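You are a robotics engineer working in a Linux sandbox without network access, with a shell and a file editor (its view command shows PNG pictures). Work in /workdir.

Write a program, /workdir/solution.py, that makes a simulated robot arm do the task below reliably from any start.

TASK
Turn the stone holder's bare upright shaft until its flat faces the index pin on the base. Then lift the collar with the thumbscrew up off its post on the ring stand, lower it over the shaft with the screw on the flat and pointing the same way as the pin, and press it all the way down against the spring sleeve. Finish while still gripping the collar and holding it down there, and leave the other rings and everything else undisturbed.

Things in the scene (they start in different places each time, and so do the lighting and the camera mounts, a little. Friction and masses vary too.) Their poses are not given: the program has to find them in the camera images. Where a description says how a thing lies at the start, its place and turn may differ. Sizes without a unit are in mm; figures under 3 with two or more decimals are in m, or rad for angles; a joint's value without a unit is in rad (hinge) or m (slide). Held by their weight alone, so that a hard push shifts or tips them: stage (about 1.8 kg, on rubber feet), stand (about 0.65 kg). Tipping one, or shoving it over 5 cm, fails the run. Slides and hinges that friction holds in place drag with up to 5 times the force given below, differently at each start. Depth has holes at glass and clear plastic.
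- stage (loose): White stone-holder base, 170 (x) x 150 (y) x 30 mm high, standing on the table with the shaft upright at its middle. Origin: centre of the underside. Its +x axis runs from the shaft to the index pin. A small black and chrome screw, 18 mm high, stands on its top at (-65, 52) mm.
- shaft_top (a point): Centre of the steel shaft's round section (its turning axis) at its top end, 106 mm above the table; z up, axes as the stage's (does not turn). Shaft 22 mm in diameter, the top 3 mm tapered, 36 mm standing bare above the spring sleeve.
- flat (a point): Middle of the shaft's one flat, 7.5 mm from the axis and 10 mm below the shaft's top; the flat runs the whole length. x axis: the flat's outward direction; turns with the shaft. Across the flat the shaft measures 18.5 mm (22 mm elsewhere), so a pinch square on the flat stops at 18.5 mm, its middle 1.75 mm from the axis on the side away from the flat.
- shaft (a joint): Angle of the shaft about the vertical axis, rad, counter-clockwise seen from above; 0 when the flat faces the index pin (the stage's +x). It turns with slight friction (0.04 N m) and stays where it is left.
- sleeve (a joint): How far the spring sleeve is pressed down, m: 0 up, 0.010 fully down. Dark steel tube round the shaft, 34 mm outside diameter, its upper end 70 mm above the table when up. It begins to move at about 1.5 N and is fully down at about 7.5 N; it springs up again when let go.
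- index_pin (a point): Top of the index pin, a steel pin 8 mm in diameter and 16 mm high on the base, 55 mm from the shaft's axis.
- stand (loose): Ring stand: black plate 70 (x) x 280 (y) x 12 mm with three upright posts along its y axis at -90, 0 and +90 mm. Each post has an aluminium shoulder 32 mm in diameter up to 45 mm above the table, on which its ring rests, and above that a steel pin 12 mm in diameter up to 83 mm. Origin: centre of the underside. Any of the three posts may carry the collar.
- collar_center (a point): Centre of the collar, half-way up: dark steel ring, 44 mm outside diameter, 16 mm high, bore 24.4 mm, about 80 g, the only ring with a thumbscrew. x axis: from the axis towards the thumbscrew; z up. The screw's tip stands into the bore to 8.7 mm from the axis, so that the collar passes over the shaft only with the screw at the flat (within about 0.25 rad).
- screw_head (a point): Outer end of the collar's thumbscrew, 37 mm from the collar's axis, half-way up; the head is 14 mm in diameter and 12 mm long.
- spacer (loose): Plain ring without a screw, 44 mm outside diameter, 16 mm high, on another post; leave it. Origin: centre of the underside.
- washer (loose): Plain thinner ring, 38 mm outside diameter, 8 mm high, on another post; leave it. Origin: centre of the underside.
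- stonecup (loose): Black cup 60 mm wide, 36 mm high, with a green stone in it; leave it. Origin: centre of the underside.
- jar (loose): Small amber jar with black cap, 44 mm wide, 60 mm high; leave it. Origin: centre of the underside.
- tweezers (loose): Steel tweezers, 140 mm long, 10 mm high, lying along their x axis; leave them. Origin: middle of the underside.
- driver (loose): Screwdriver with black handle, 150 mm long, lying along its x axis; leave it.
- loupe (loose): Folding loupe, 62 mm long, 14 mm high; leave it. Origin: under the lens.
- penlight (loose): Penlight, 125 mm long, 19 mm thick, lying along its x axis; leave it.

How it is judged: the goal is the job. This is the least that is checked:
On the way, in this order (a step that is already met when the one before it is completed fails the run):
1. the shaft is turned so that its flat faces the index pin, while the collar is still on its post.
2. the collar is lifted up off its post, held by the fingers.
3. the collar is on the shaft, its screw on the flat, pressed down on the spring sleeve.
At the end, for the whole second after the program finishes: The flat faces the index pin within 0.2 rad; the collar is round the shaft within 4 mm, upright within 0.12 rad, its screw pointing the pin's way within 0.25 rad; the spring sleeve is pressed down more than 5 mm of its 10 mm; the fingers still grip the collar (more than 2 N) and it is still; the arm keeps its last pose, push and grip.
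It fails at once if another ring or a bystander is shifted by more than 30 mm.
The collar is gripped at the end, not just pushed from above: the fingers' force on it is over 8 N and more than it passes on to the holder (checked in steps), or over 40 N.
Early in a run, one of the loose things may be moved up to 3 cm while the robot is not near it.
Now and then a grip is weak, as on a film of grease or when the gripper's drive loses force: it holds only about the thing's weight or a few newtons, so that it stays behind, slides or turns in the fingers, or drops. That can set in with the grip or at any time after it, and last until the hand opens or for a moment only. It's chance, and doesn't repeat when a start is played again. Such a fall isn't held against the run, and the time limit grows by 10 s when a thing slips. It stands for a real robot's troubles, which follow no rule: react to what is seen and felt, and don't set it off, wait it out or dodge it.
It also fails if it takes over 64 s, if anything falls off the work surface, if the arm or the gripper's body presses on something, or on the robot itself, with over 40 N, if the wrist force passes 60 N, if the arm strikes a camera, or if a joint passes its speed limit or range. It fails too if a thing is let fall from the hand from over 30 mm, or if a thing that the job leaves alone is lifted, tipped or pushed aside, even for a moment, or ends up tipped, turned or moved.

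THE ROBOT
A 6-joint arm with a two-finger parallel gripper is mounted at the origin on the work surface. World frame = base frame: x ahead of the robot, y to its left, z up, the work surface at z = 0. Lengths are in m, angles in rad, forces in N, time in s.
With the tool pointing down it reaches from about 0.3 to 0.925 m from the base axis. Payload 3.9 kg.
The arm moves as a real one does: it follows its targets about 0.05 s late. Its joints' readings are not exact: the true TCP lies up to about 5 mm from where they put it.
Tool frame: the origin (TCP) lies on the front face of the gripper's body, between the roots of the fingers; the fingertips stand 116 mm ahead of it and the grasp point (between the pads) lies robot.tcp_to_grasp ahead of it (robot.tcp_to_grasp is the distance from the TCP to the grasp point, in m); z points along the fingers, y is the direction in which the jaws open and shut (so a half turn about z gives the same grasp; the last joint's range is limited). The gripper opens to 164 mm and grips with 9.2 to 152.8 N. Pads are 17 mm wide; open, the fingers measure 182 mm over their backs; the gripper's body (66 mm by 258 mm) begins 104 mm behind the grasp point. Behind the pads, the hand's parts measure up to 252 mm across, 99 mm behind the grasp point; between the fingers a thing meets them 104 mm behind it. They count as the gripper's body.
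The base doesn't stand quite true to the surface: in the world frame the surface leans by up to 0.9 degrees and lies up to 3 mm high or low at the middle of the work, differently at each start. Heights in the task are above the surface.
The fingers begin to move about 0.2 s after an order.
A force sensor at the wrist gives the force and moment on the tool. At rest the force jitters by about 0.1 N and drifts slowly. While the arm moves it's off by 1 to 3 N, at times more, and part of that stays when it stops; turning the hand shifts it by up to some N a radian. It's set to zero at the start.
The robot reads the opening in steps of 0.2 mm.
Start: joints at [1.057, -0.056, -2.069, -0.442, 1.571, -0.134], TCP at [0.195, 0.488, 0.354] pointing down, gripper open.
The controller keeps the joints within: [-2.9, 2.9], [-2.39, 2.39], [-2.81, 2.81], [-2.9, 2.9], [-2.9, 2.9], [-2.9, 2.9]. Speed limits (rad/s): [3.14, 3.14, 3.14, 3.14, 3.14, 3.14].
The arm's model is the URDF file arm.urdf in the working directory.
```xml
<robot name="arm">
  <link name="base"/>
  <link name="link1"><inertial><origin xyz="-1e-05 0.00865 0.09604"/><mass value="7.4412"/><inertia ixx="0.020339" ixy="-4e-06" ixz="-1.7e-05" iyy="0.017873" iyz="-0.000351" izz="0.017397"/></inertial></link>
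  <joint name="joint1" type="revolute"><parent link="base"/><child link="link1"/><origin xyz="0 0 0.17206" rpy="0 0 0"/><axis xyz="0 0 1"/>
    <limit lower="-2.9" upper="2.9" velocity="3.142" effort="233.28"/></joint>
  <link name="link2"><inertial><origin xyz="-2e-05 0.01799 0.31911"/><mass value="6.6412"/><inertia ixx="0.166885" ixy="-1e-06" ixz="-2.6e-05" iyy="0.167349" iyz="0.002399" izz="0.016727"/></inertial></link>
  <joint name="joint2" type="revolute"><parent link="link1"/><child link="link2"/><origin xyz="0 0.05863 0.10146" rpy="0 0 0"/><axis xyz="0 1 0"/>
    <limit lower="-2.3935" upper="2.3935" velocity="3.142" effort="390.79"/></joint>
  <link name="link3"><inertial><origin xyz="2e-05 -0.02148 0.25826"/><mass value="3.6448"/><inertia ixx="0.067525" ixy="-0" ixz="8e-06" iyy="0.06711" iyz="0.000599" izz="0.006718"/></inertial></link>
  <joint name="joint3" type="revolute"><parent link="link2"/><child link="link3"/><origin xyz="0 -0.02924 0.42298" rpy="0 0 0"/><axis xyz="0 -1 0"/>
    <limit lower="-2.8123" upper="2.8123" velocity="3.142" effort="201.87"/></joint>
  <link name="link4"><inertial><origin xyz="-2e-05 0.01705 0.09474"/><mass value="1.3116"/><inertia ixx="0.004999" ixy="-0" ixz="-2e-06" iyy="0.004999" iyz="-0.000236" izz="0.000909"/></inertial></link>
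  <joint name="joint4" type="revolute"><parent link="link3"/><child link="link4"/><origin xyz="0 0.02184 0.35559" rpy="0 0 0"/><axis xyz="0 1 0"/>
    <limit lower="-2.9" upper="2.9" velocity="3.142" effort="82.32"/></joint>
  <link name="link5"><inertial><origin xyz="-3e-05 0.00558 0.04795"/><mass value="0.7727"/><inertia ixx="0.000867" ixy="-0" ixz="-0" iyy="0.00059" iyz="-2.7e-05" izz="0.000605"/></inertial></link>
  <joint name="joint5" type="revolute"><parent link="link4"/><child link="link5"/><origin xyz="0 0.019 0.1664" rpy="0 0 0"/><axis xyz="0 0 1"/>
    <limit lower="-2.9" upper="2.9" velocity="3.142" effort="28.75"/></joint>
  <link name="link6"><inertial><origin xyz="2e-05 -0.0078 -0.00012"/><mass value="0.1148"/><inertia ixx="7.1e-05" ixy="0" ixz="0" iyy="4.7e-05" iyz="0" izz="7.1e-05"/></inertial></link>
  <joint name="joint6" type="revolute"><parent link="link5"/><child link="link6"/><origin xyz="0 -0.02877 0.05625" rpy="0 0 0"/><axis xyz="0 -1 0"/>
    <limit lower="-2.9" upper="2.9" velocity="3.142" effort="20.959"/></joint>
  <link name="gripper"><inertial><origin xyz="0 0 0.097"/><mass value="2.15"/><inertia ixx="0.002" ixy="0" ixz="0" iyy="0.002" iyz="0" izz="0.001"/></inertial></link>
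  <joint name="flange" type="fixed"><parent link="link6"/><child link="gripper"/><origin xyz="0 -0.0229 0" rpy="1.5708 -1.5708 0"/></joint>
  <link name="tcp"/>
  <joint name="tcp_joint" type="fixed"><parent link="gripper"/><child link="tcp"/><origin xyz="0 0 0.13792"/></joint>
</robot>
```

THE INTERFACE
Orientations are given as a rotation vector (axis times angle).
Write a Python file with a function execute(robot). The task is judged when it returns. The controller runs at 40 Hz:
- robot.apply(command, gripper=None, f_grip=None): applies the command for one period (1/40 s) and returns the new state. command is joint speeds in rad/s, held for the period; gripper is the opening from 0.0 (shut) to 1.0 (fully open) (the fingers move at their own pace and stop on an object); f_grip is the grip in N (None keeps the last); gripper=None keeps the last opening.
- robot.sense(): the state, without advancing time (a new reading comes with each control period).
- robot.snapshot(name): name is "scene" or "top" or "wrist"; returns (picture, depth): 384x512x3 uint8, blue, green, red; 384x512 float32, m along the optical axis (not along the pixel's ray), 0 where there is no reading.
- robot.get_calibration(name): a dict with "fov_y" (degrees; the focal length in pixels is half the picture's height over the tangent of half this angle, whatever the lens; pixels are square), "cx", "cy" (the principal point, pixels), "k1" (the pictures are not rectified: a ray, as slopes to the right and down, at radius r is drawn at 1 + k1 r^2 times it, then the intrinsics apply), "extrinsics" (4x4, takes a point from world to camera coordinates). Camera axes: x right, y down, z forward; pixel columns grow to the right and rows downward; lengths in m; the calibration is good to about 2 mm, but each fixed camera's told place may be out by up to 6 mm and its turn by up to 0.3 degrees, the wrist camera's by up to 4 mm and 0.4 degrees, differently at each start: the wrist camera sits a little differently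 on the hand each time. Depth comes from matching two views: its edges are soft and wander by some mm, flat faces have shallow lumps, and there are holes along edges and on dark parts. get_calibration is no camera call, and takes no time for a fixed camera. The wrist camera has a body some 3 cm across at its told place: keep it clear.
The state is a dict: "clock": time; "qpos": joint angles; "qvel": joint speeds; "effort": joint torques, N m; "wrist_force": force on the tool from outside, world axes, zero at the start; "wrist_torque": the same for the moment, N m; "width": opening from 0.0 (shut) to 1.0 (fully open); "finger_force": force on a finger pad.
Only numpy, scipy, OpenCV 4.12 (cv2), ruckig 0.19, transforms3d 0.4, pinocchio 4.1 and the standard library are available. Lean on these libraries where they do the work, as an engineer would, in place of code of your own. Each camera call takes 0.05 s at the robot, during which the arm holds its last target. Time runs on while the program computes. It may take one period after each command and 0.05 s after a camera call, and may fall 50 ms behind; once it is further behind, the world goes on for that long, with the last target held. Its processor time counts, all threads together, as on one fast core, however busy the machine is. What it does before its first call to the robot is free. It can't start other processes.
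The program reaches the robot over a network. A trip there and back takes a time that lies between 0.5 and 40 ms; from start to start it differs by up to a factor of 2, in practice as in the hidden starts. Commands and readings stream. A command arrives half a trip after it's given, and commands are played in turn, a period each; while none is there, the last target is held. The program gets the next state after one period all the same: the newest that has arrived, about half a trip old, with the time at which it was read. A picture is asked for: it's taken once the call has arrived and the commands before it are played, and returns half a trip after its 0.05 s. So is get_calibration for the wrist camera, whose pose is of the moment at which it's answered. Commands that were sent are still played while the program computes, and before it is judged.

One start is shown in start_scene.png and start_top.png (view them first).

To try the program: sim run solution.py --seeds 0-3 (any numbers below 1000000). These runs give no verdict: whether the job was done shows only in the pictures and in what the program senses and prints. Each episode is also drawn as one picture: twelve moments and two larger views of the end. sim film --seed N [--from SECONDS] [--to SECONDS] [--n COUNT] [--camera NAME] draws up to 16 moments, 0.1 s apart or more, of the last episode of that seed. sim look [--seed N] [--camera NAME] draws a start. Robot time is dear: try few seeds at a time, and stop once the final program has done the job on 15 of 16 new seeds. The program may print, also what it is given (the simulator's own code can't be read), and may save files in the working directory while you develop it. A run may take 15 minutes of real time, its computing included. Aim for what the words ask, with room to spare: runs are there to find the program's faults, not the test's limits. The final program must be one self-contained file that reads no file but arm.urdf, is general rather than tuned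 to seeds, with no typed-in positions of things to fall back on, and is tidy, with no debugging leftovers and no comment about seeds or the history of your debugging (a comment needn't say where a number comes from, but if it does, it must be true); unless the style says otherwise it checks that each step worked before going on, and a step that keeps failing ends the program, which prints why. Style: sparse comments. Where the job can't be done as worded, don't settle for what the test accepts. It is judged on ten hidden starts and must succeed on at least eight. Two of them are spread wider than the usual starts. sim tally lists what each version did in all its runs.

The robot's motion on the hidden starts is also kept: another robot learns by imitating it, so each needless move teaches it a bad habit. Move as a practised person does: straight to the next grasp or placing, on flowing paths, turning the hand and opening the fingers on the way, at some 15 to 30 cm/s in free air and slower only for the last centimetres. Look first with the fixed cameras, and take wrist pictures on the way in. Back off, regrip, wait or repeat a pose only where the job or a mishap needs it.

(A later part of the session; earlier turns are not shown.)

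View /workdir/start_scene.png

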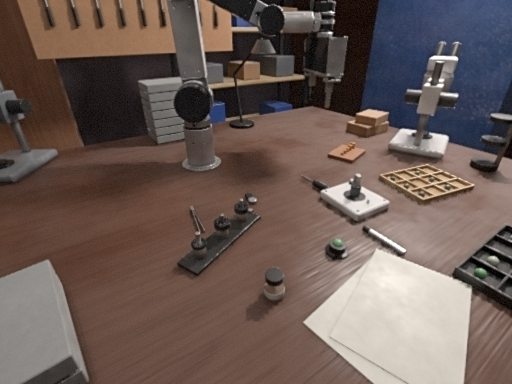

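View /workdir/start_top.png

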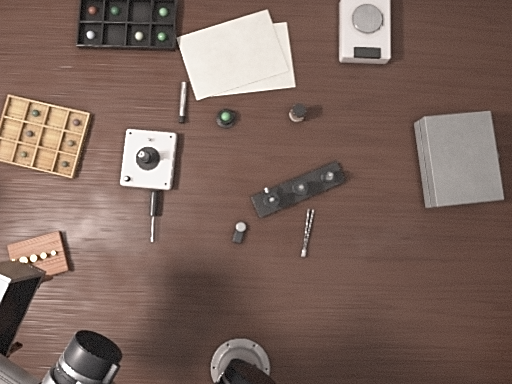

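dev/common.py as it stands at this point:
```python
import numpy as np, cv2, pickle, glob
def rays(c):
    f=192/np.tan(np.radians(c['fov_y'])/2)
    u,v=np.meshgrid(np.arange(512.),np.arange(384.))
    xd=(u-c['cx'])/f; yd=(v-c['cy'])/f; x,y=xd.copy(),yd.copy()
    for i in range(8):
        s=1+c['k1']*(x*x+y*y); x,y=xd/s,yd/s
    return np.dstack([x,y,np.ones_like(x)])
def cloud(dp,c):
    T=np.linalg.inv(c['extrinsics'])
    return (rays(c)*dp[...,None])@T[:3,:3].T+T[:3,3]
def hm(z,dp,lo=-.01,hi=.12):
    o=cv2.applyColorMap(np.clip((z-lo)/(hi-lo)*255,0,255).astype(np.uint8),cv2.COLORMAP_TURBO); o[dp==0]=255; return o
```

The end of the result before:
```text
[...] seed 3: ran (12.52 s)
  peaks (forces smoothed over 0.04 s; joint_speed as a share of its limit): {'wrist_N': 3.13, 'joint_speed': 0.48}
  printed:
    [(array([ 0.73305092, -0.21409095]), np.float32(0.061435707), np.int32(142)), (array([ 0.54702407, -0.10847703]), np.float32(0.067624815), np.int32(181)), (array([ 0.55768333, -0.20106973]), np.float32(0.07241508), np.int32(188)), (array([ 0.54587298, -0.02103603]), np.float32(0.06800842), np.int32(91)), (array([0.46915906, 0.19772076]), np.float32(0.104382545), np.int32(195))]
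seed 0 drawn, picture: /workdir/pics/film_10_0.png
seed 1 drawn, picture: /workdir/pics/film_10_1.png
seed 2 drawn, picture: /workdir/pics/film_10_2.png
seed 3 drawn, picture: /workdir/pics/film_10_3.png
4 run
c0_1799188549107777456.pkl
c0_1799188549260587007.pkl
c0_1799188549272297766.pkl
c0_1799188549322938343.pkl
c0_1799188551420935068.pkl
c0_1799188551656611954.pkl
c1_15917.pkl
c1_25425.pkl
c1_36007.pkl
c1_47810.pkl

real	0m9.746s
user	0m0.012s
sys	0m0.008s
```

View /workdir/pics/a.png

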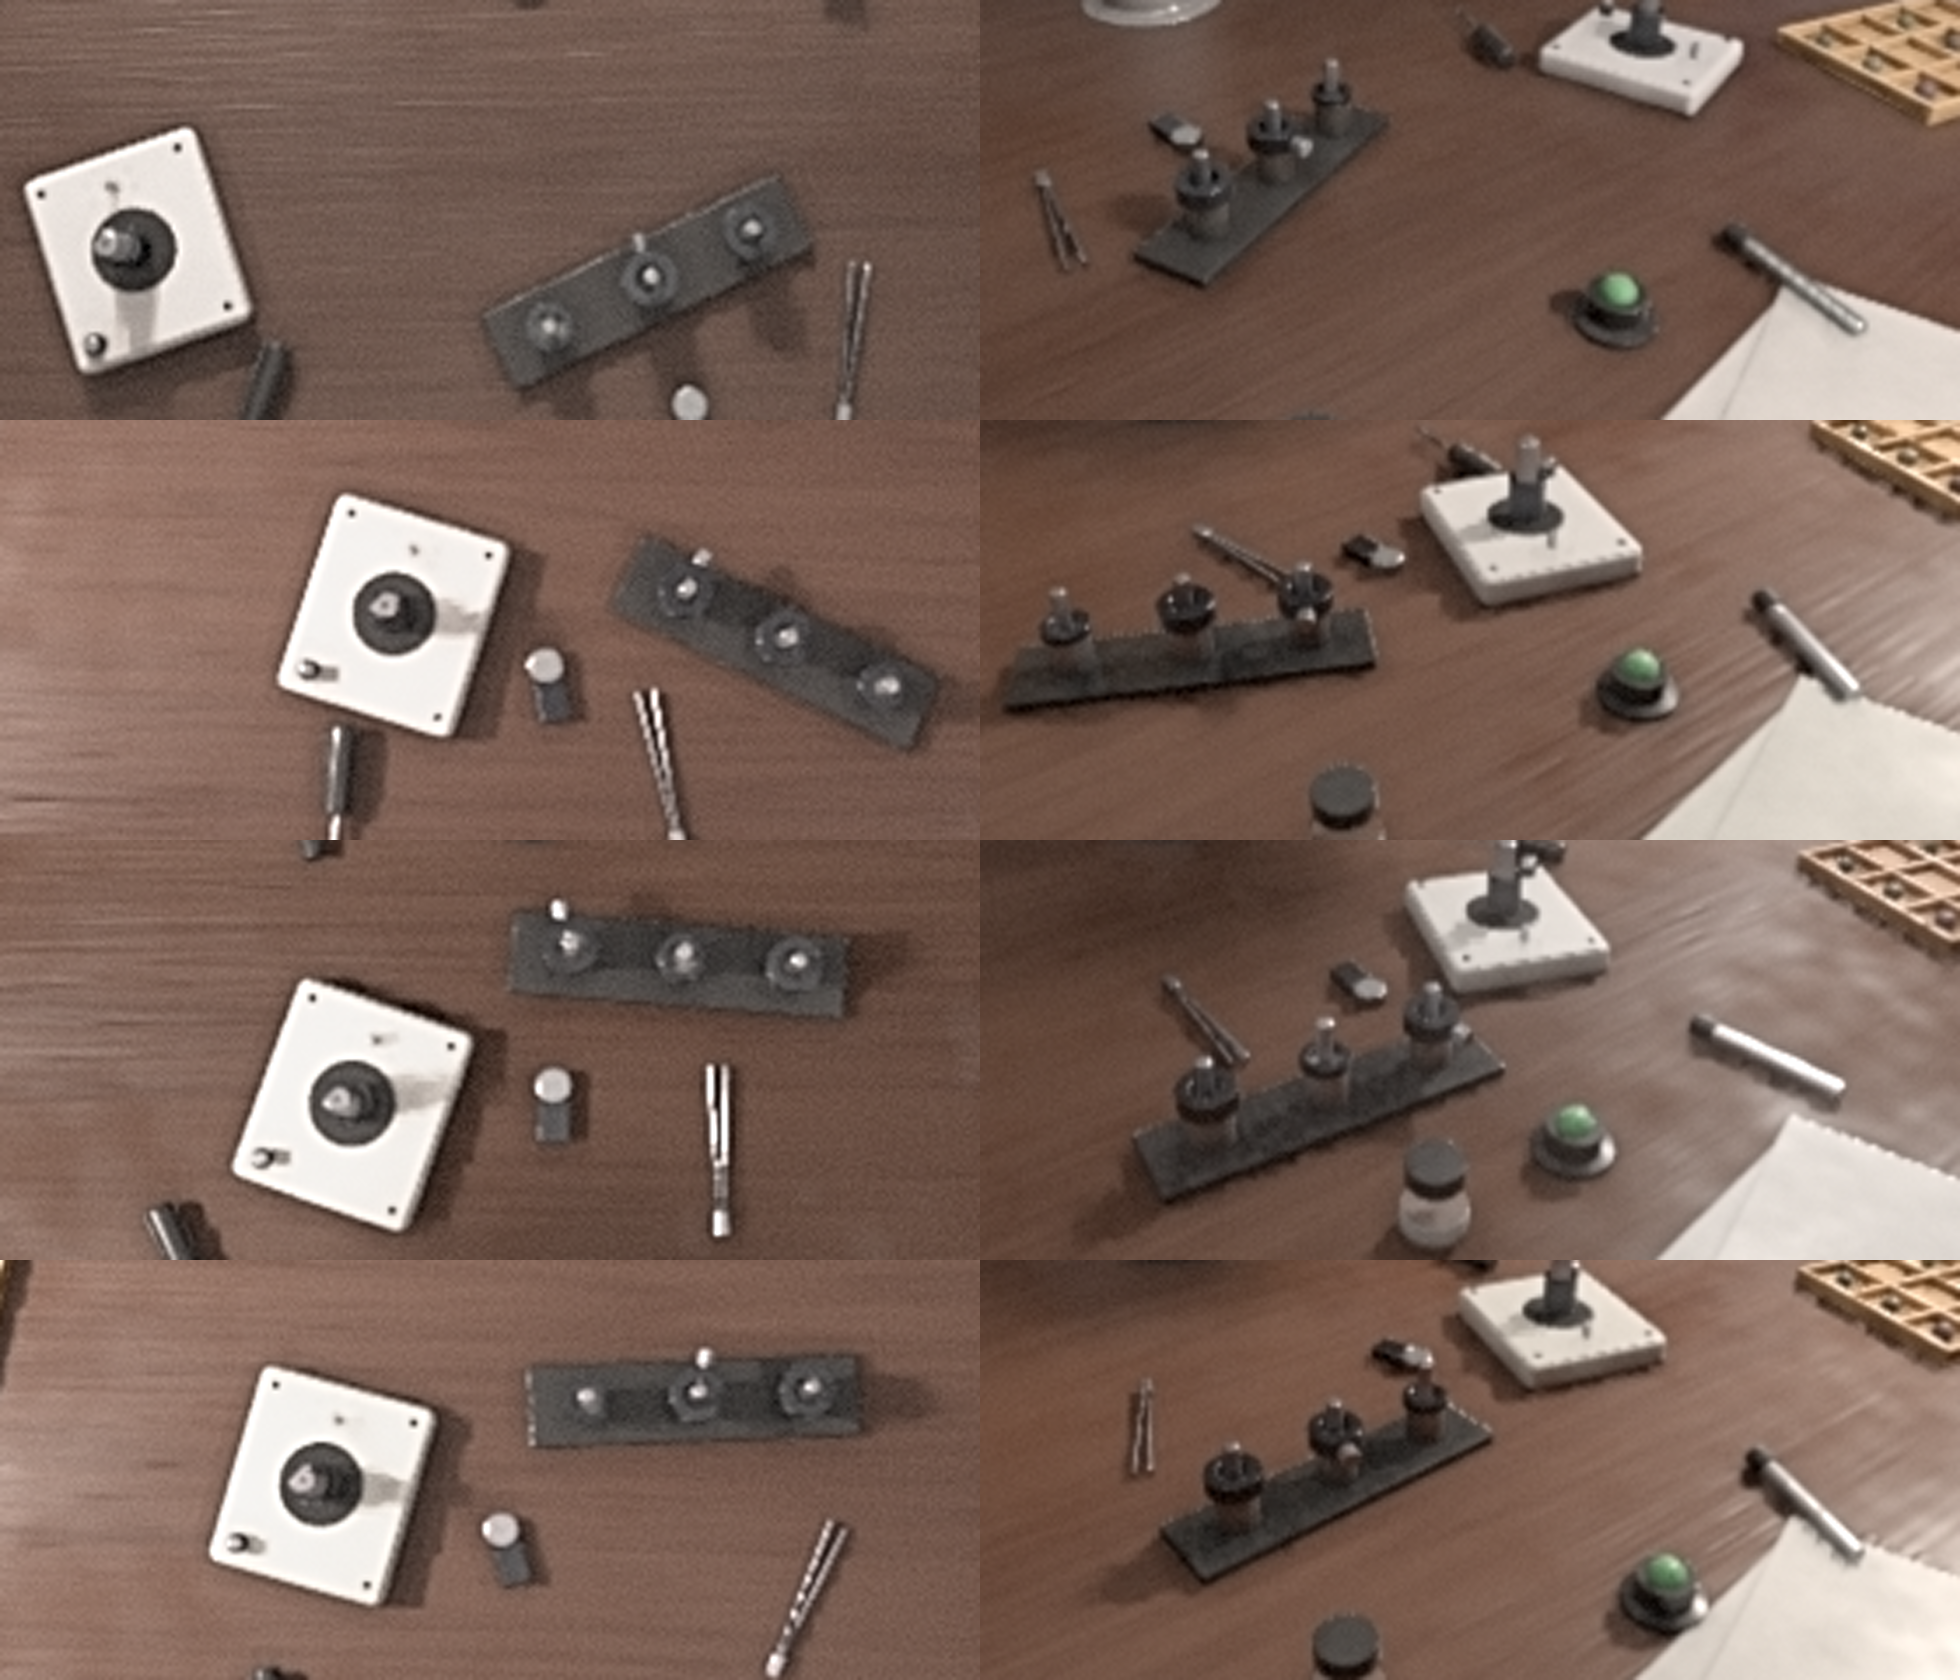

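```bash
cd /workdir; cat > dev/v2.py <<'E'
from common import *
fs=sorted(glob.glob('data/c1*'))
L=pickle.load(open(fs[0],'rb'))
W=[l for l in L if l[0]=='wrist']
t=[np.vstack([l[2][:250],hm(cloud(l[3],l[4])[...,2],l[3],hi=.14)[:250]]) for l in W]
cv2.imwrite('pics/a.png',np.vstack([np.hstack(t[:4]),np.hstack(t[4:8])]))
rows=[]
for f in fs:
    W=[l for l in pickle.load(open(f,'rb')) if l[0]=='wrist']
    r=[]
    for l in W[1:6]:
        z=cloud(l[3],l[4])[...,2]; m=(z>.09)&(z<.115)&(l[3]>0); m=cv2.erode(m.astype(np.uint8),np.ones((5,5)))
        v,u=np.median(np.argwhere(m),0).astype(int)
        r.append(cv2.resize(l[2][v-45:v+35,u-40:u+40],None,fx=5,fy=5,interpolation=cv2.INTER_CUBIC))
    rows.append(np.hstack(r))
cv2.imwrite('pics/b.png',np.vstack(rows))
E
python dev/v2.py
```

View /workdir/pics/a.png

View /workdir/pics/b.png

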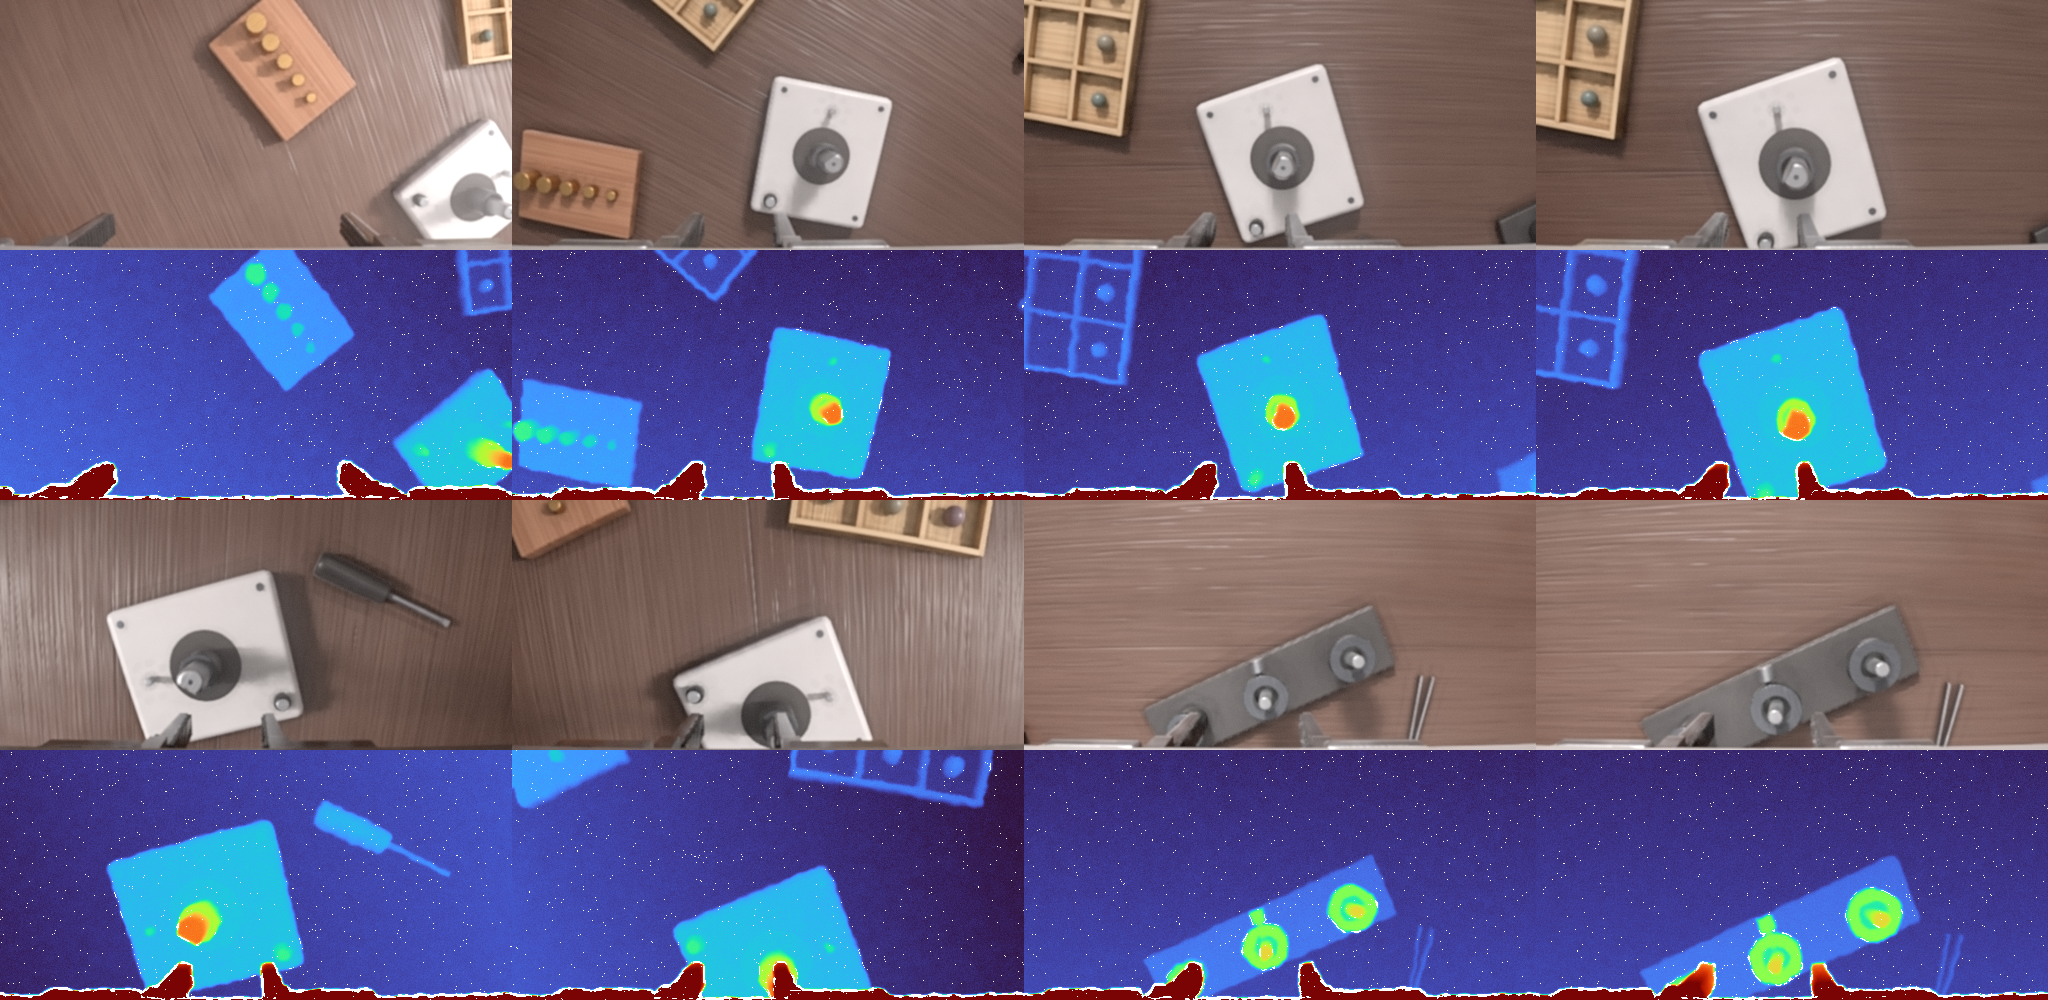

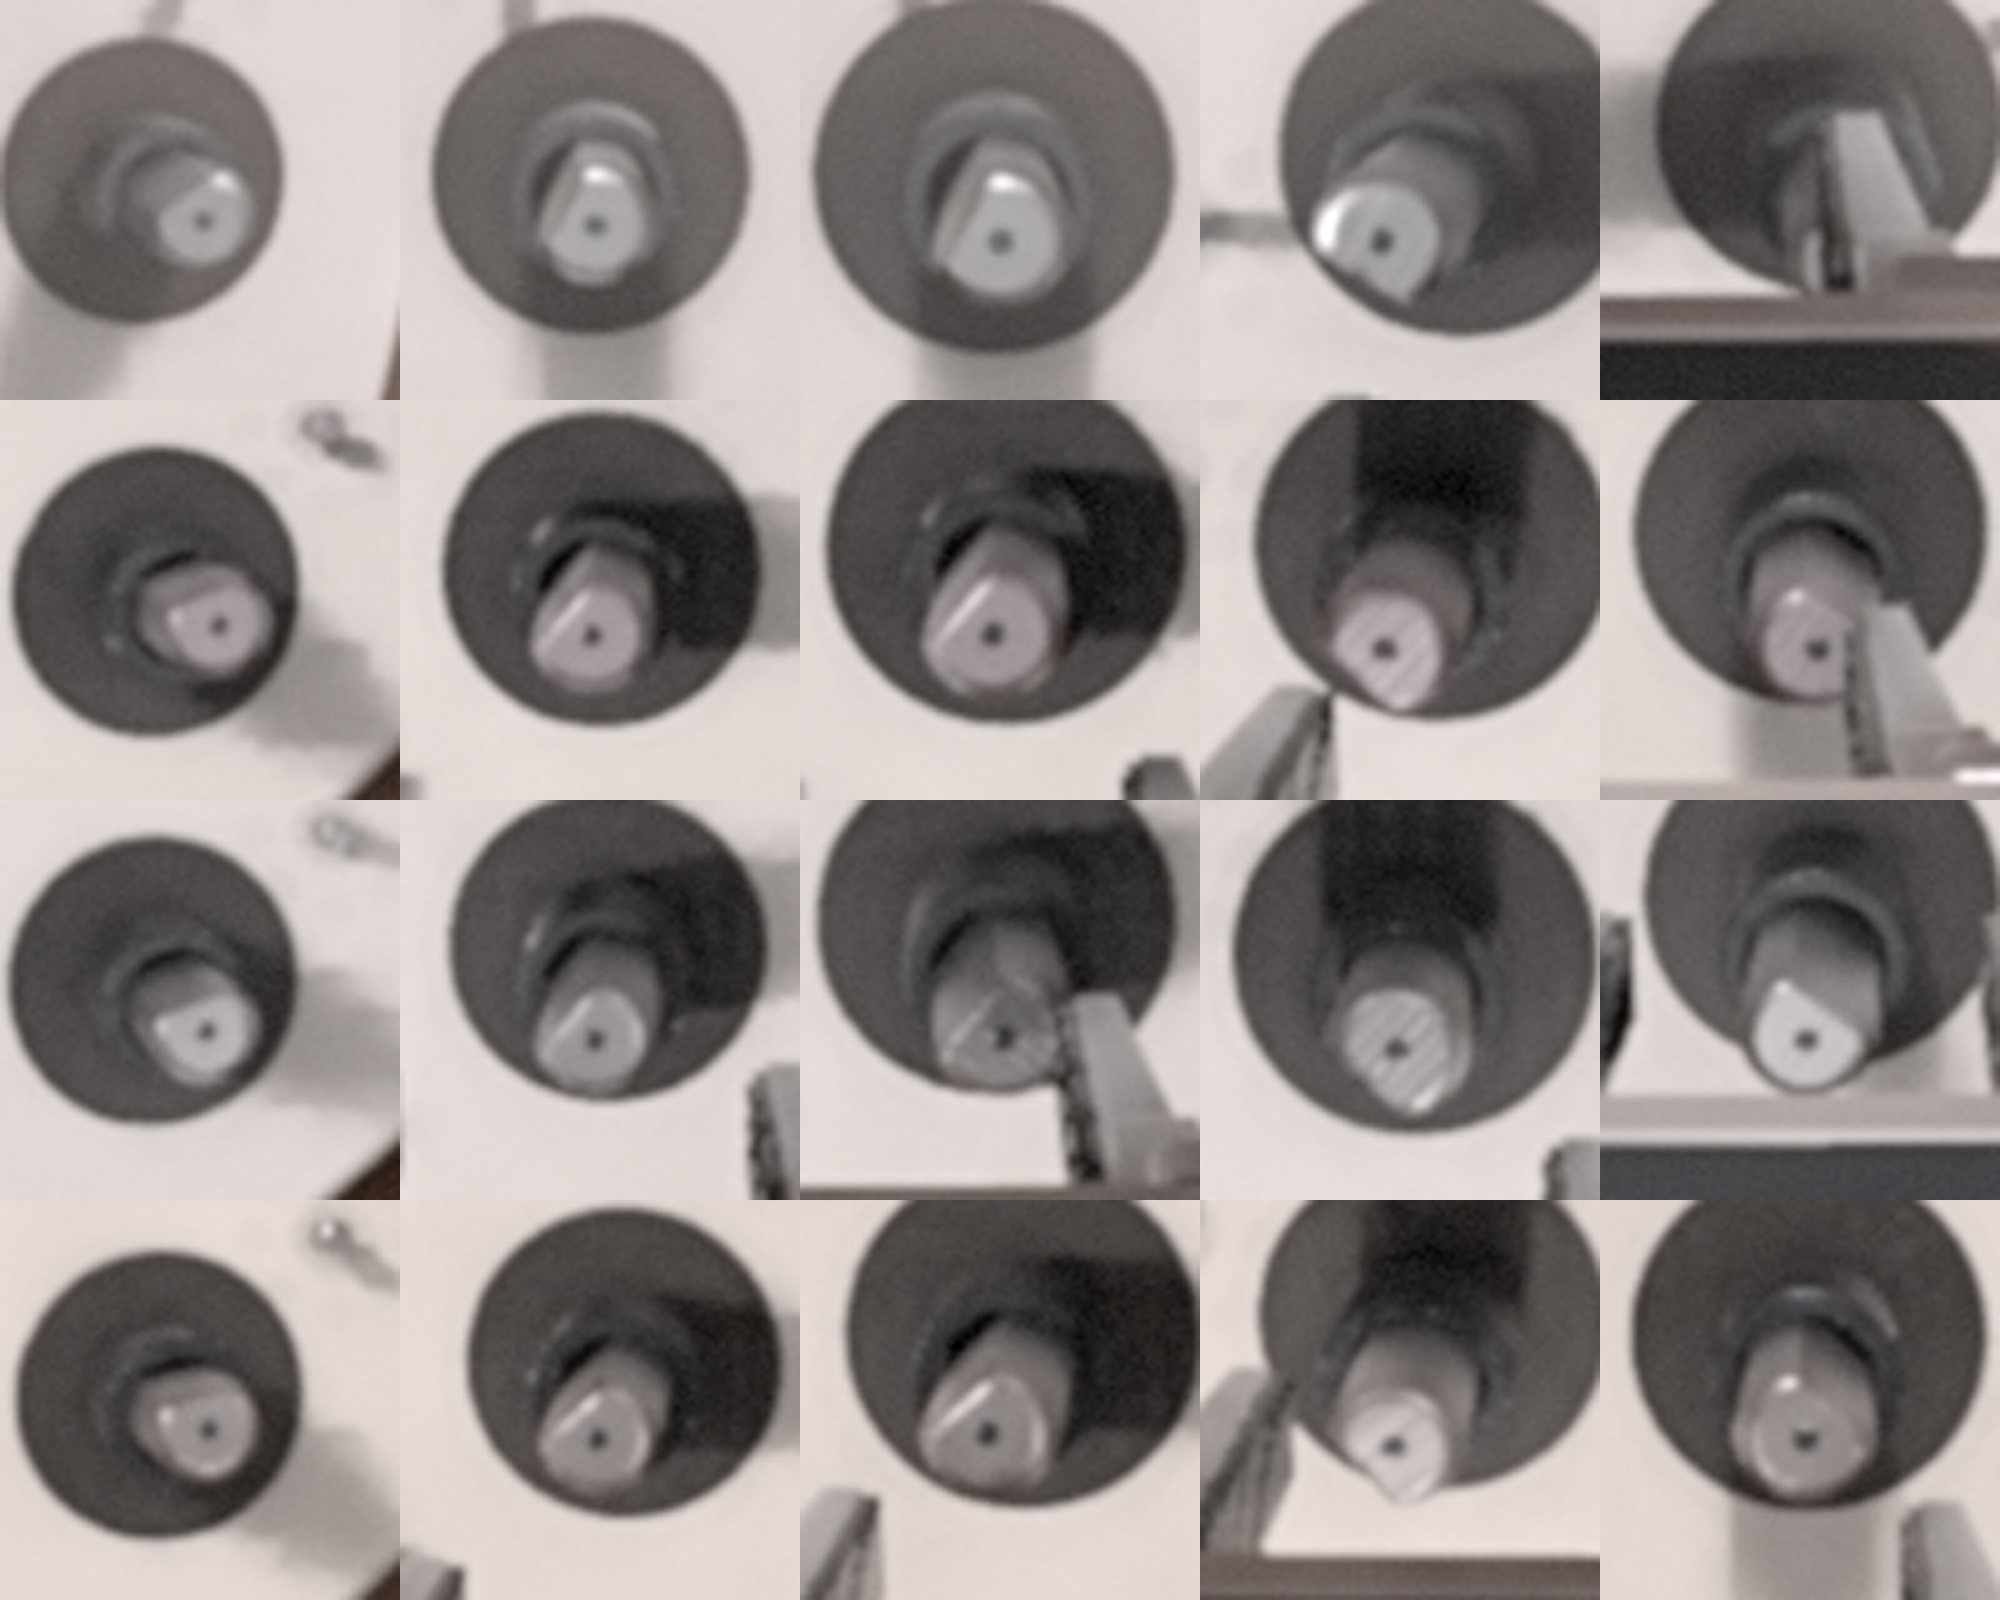

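```bash
cd /workdir; cat >> dev/common.py <<'E'
import pinocchio as pin
np.set_printoptions(precision=2,suppress=True,linewidth=170)
M=pin.buildModelFromUrdf('arm.urdf');D=M.createData();F=M.getFrameId('tcp')
def fk(q):
    pin.framesForwardKinematics(M,D,q);return D.oMf[F].homogeneous.copy()
def proj(P,c,E=None):
    E=c['extrinsics'] if E is None else E
    p=P@E[:3,:3].T+E[:3,3];x=p[...,:2]/p[...,2:];f=192/np.tan(np.radians(c['fov_y'])/2)
    return x*(1+c['k1']*(x*x).sum(-1,keepdims=True))*f+[c['cx'],c['cy']]
def rect(im,c,cen,half,res):
    g=np.arange(-half,half+res/2,res);X,Y=np.meshgrid(g,g);uv=proj(np.dstack([X,Y,0*X])+cen,c).astype(np.float32)
    return cv2.remap(im,uv,None,cv2.INTER_CUBIC),uv,g
E
cat > dev/v3.py <<'E'
from common import *
from scipy.optimize import least_squares
from scipy import ndimage as ndi
rows=[];fing=[];cols=[]
for f in sorted(glob.glob('data/c1*')):
    W=[l for l in pickle.load(open(f,'rb')) if l[0]=='wrist']
    obs=[];pts=[];r=[]
    for k,l in enumerate(W[1:6]):
        _,tag,im,dp,c,s=l;P=cloud(dp,c);z=P[...,2];g=cv2.cvtColor(im,cv2.COLOR_BGR2GRAY).astype(np.float32)
        m=cv2.erode(((z>.093)&(z<.117)&(dp>0)).astype(np.uint8),np.ones((5,5)))>0
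        cen=np.median(P[m],0);rr=np.linalg.norm(P[...,:2]-cen[:2],axis=-1);zb=np.median(z[(rr>.035)&(rr<.065)&(dp>0)])
        cen[2]=zb+.076
        def blobs(cen,half,res,sg):
            R,uv,gg=rect(g,c,cen,half,res);R=cv2.GaussianBlur(R,(0,0),sg/res)
            a,b,d=[cv2.Sobel(R,-1,*o)*(sg/res)**2/4 for o in((2,0),(1,1),(0,2))];e=(a+d)/2-np.hypot((a-d)/2,b)
            I=np.argwhere((e==ndi.maximum_filter(e,15))&(e>2));I=sorted(I,key=lambda i:-e[tuple(i)])
            return [(cen+[gg[j],gg[i],0],uv[i,j],e[i,j]) for i,j in I]
        B=blobs(cen,.006,.0001,.001)[:1]
        if B: cen=B[0][0]
        print(tag,cen*1e3,'ztop',np.percentile(z[m],75)*1e3, 'table',np.median(z[(rr>.12)&(rr<.15)&(dp>0)])*1e3,B and B[0][2])
        r.append(rect(im,c,cen,.02,.0001)[0])
        B=[b for b in B if b[2]>5]
        B+=[b for b in blobs(cen-[0,0,.076],.1,.0002,.002) if .091<np.linalg.norm(b[0][:2]-cen[:2])<.1 and b[2]>12]
        for p,uv,e in B:
            j=next((j for j,q in enumerate(pts) if np.linalg.norm(p-q)<.015),None)
            if j is None: pts.append(p);j=len(pts)-1
            u,v=np.round(uv).astype(int)
            obs.append((c,j,uv,np.median(dp[v-3:v+4,u-3:u+4])))
    def ext(x,c): return np.linalg.inv(pin.SE3(pin.exp3(x[3:6]),x[:3]).homogeneous)@c['extrinsics']
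    def res(x): return np.r_[np.concatenate([proj(x[6+3*j:9+3*j],c,ext(x,c))-uv for c,j,uv,_ in obs]),x[:3]/.002*.2,x[3:6]/.004*.2]
    s=least_squares(res,np.r_[np.zeros(6),np.ravel(pts)],x_scale=1e-3,loss='soft_l1');x=s.x
    print('cam',x[:6]*1e3,'rms px',s.fun.std(),len(obs));print(x[6:9]*1e3,(x[9:].reshape(-1,3)-x[6:9])*1e3)
    print('depth err',np.array([d-(ext(x,c)@np.r_[x[6+3*j:9+3*j],1])[2] for c,j,uv,d in obs])*1e3)
    rows.append(np.hstack(r))
    fing.append(np.hstack([cv2.resize(W[i][2][190:250,160:310],None,fx=6,fy=6,interpolation=cv2.INTER_CUBIC) for i in(2,7)]))
cv2.imwrite('pics/a.png',np.vstack(rows));cv2.imwrite('pics/b.png',np.vstack(fing))
E
python dev/v3.py
```

View /workdir/pics/a.png

View /workdir/pics/b.png

```text
s0 [483.98 332.98 443.41] ztop 104.9596267604952 table -0.24388015530829588 []
s1 [514.71 319.99 398.37] ztop 105.13417638117731 table -3.118699402275965 17.350769
s2 [511.02 325.24 351.01] ztop 104.97532327729792 table -3.357125070715339 []
s3 [511.43 322.66 344.15] ztop 105.0873442964492 table -0.979610530369851 []
s4 [500.39 326.67 363.41] ztop 103.62742998170062 table -3.066157101993261 []
cam [-0.  0. -0. -0. -0.  0.] rms px 1.8531040371521335e-08 2
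[514.71 319.99 398.37] [[  55.51   74.45 -123.36]]
depth err [326.96    nan]
s0 [488.93 193.88 446.04] ztop 104.55592367875362 table -1.5483670228487734 []
s1 [490.75 195.73 397.45] ztop 104.88984253331694 table -1.5449837191420235 22.077942
s2 [492.   190.26 349.57] ztop 104.68209982873755 table -1.6209762077959988 []
s3 [486.14 194.29 350.76] ztop 104.64396486560103 table -1.8952810568262368 19.386292
s4 [489.13 194.67 366.71] ztop 104.64044396354588 table -2.161714057621028 []
cam [-0. -0. -0.  0. -0.  0.] rms px 4.527290981258871e-08 2
[490.75 195.73 397.45] [[ -4.62  -1.45 -46.69]]
depth err [320.58 330.12]
s0 [461.22 137.35 441.39] ztop 108.44693121364283 table 1.2513546871717462 []
s1 [462.77 136.81 406.71] ztop 109.01621726341888 table 0.8535610048506503 []
s2 [464.69 120.33 362.9 ] ztop 108.76723745190165 table 0.7817650050380986 []
s3 [465.18 120.96 348.2 ] ztop 108.81796545083058 table 1.3844876623123614 []
s4 [466.54 120.47 363.12] ztop 109.01437605190316 table 1.9069867187019307 []
numpy/_core/fromnumeric.py:3860: RuntimeWarning: Mean of empty slice.
  return _methods._mean(a, axis=axis, dtype=dtype,
numpy/_core/_methods.py:144: RuntimeWarning: invalid value encountered in divide
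  ret = ret.dtype.type(ret / rcount)
Traceback (most recent call last):
  File "/workdir/dev/v3.py", line 31, in <module>
    s=least_squares(res,np.r_[np.zeros(6),np.ravel(pts)],x_scale=1e-3,loss='soft_l1');x=s.x
  File "/workdir/dev/v3.py", line 30, in res
    def res(x): return np.r_[np.concatenate([proj(x[6+3*j:9+3*j],c,ext(x,c))-uv for c,j,uv,_ in obs]),x[:3]/.002*.2,x[3:6]/.004*.2]
                             ~~~~~~~~~~~~~~^^^^^^^^^^^^^^^^^^^^^^^^^^^^^^^^^^^^^^^^^^^^^^^^^^^^^^^^^^
ValueError: need at least one array to concatenate
```

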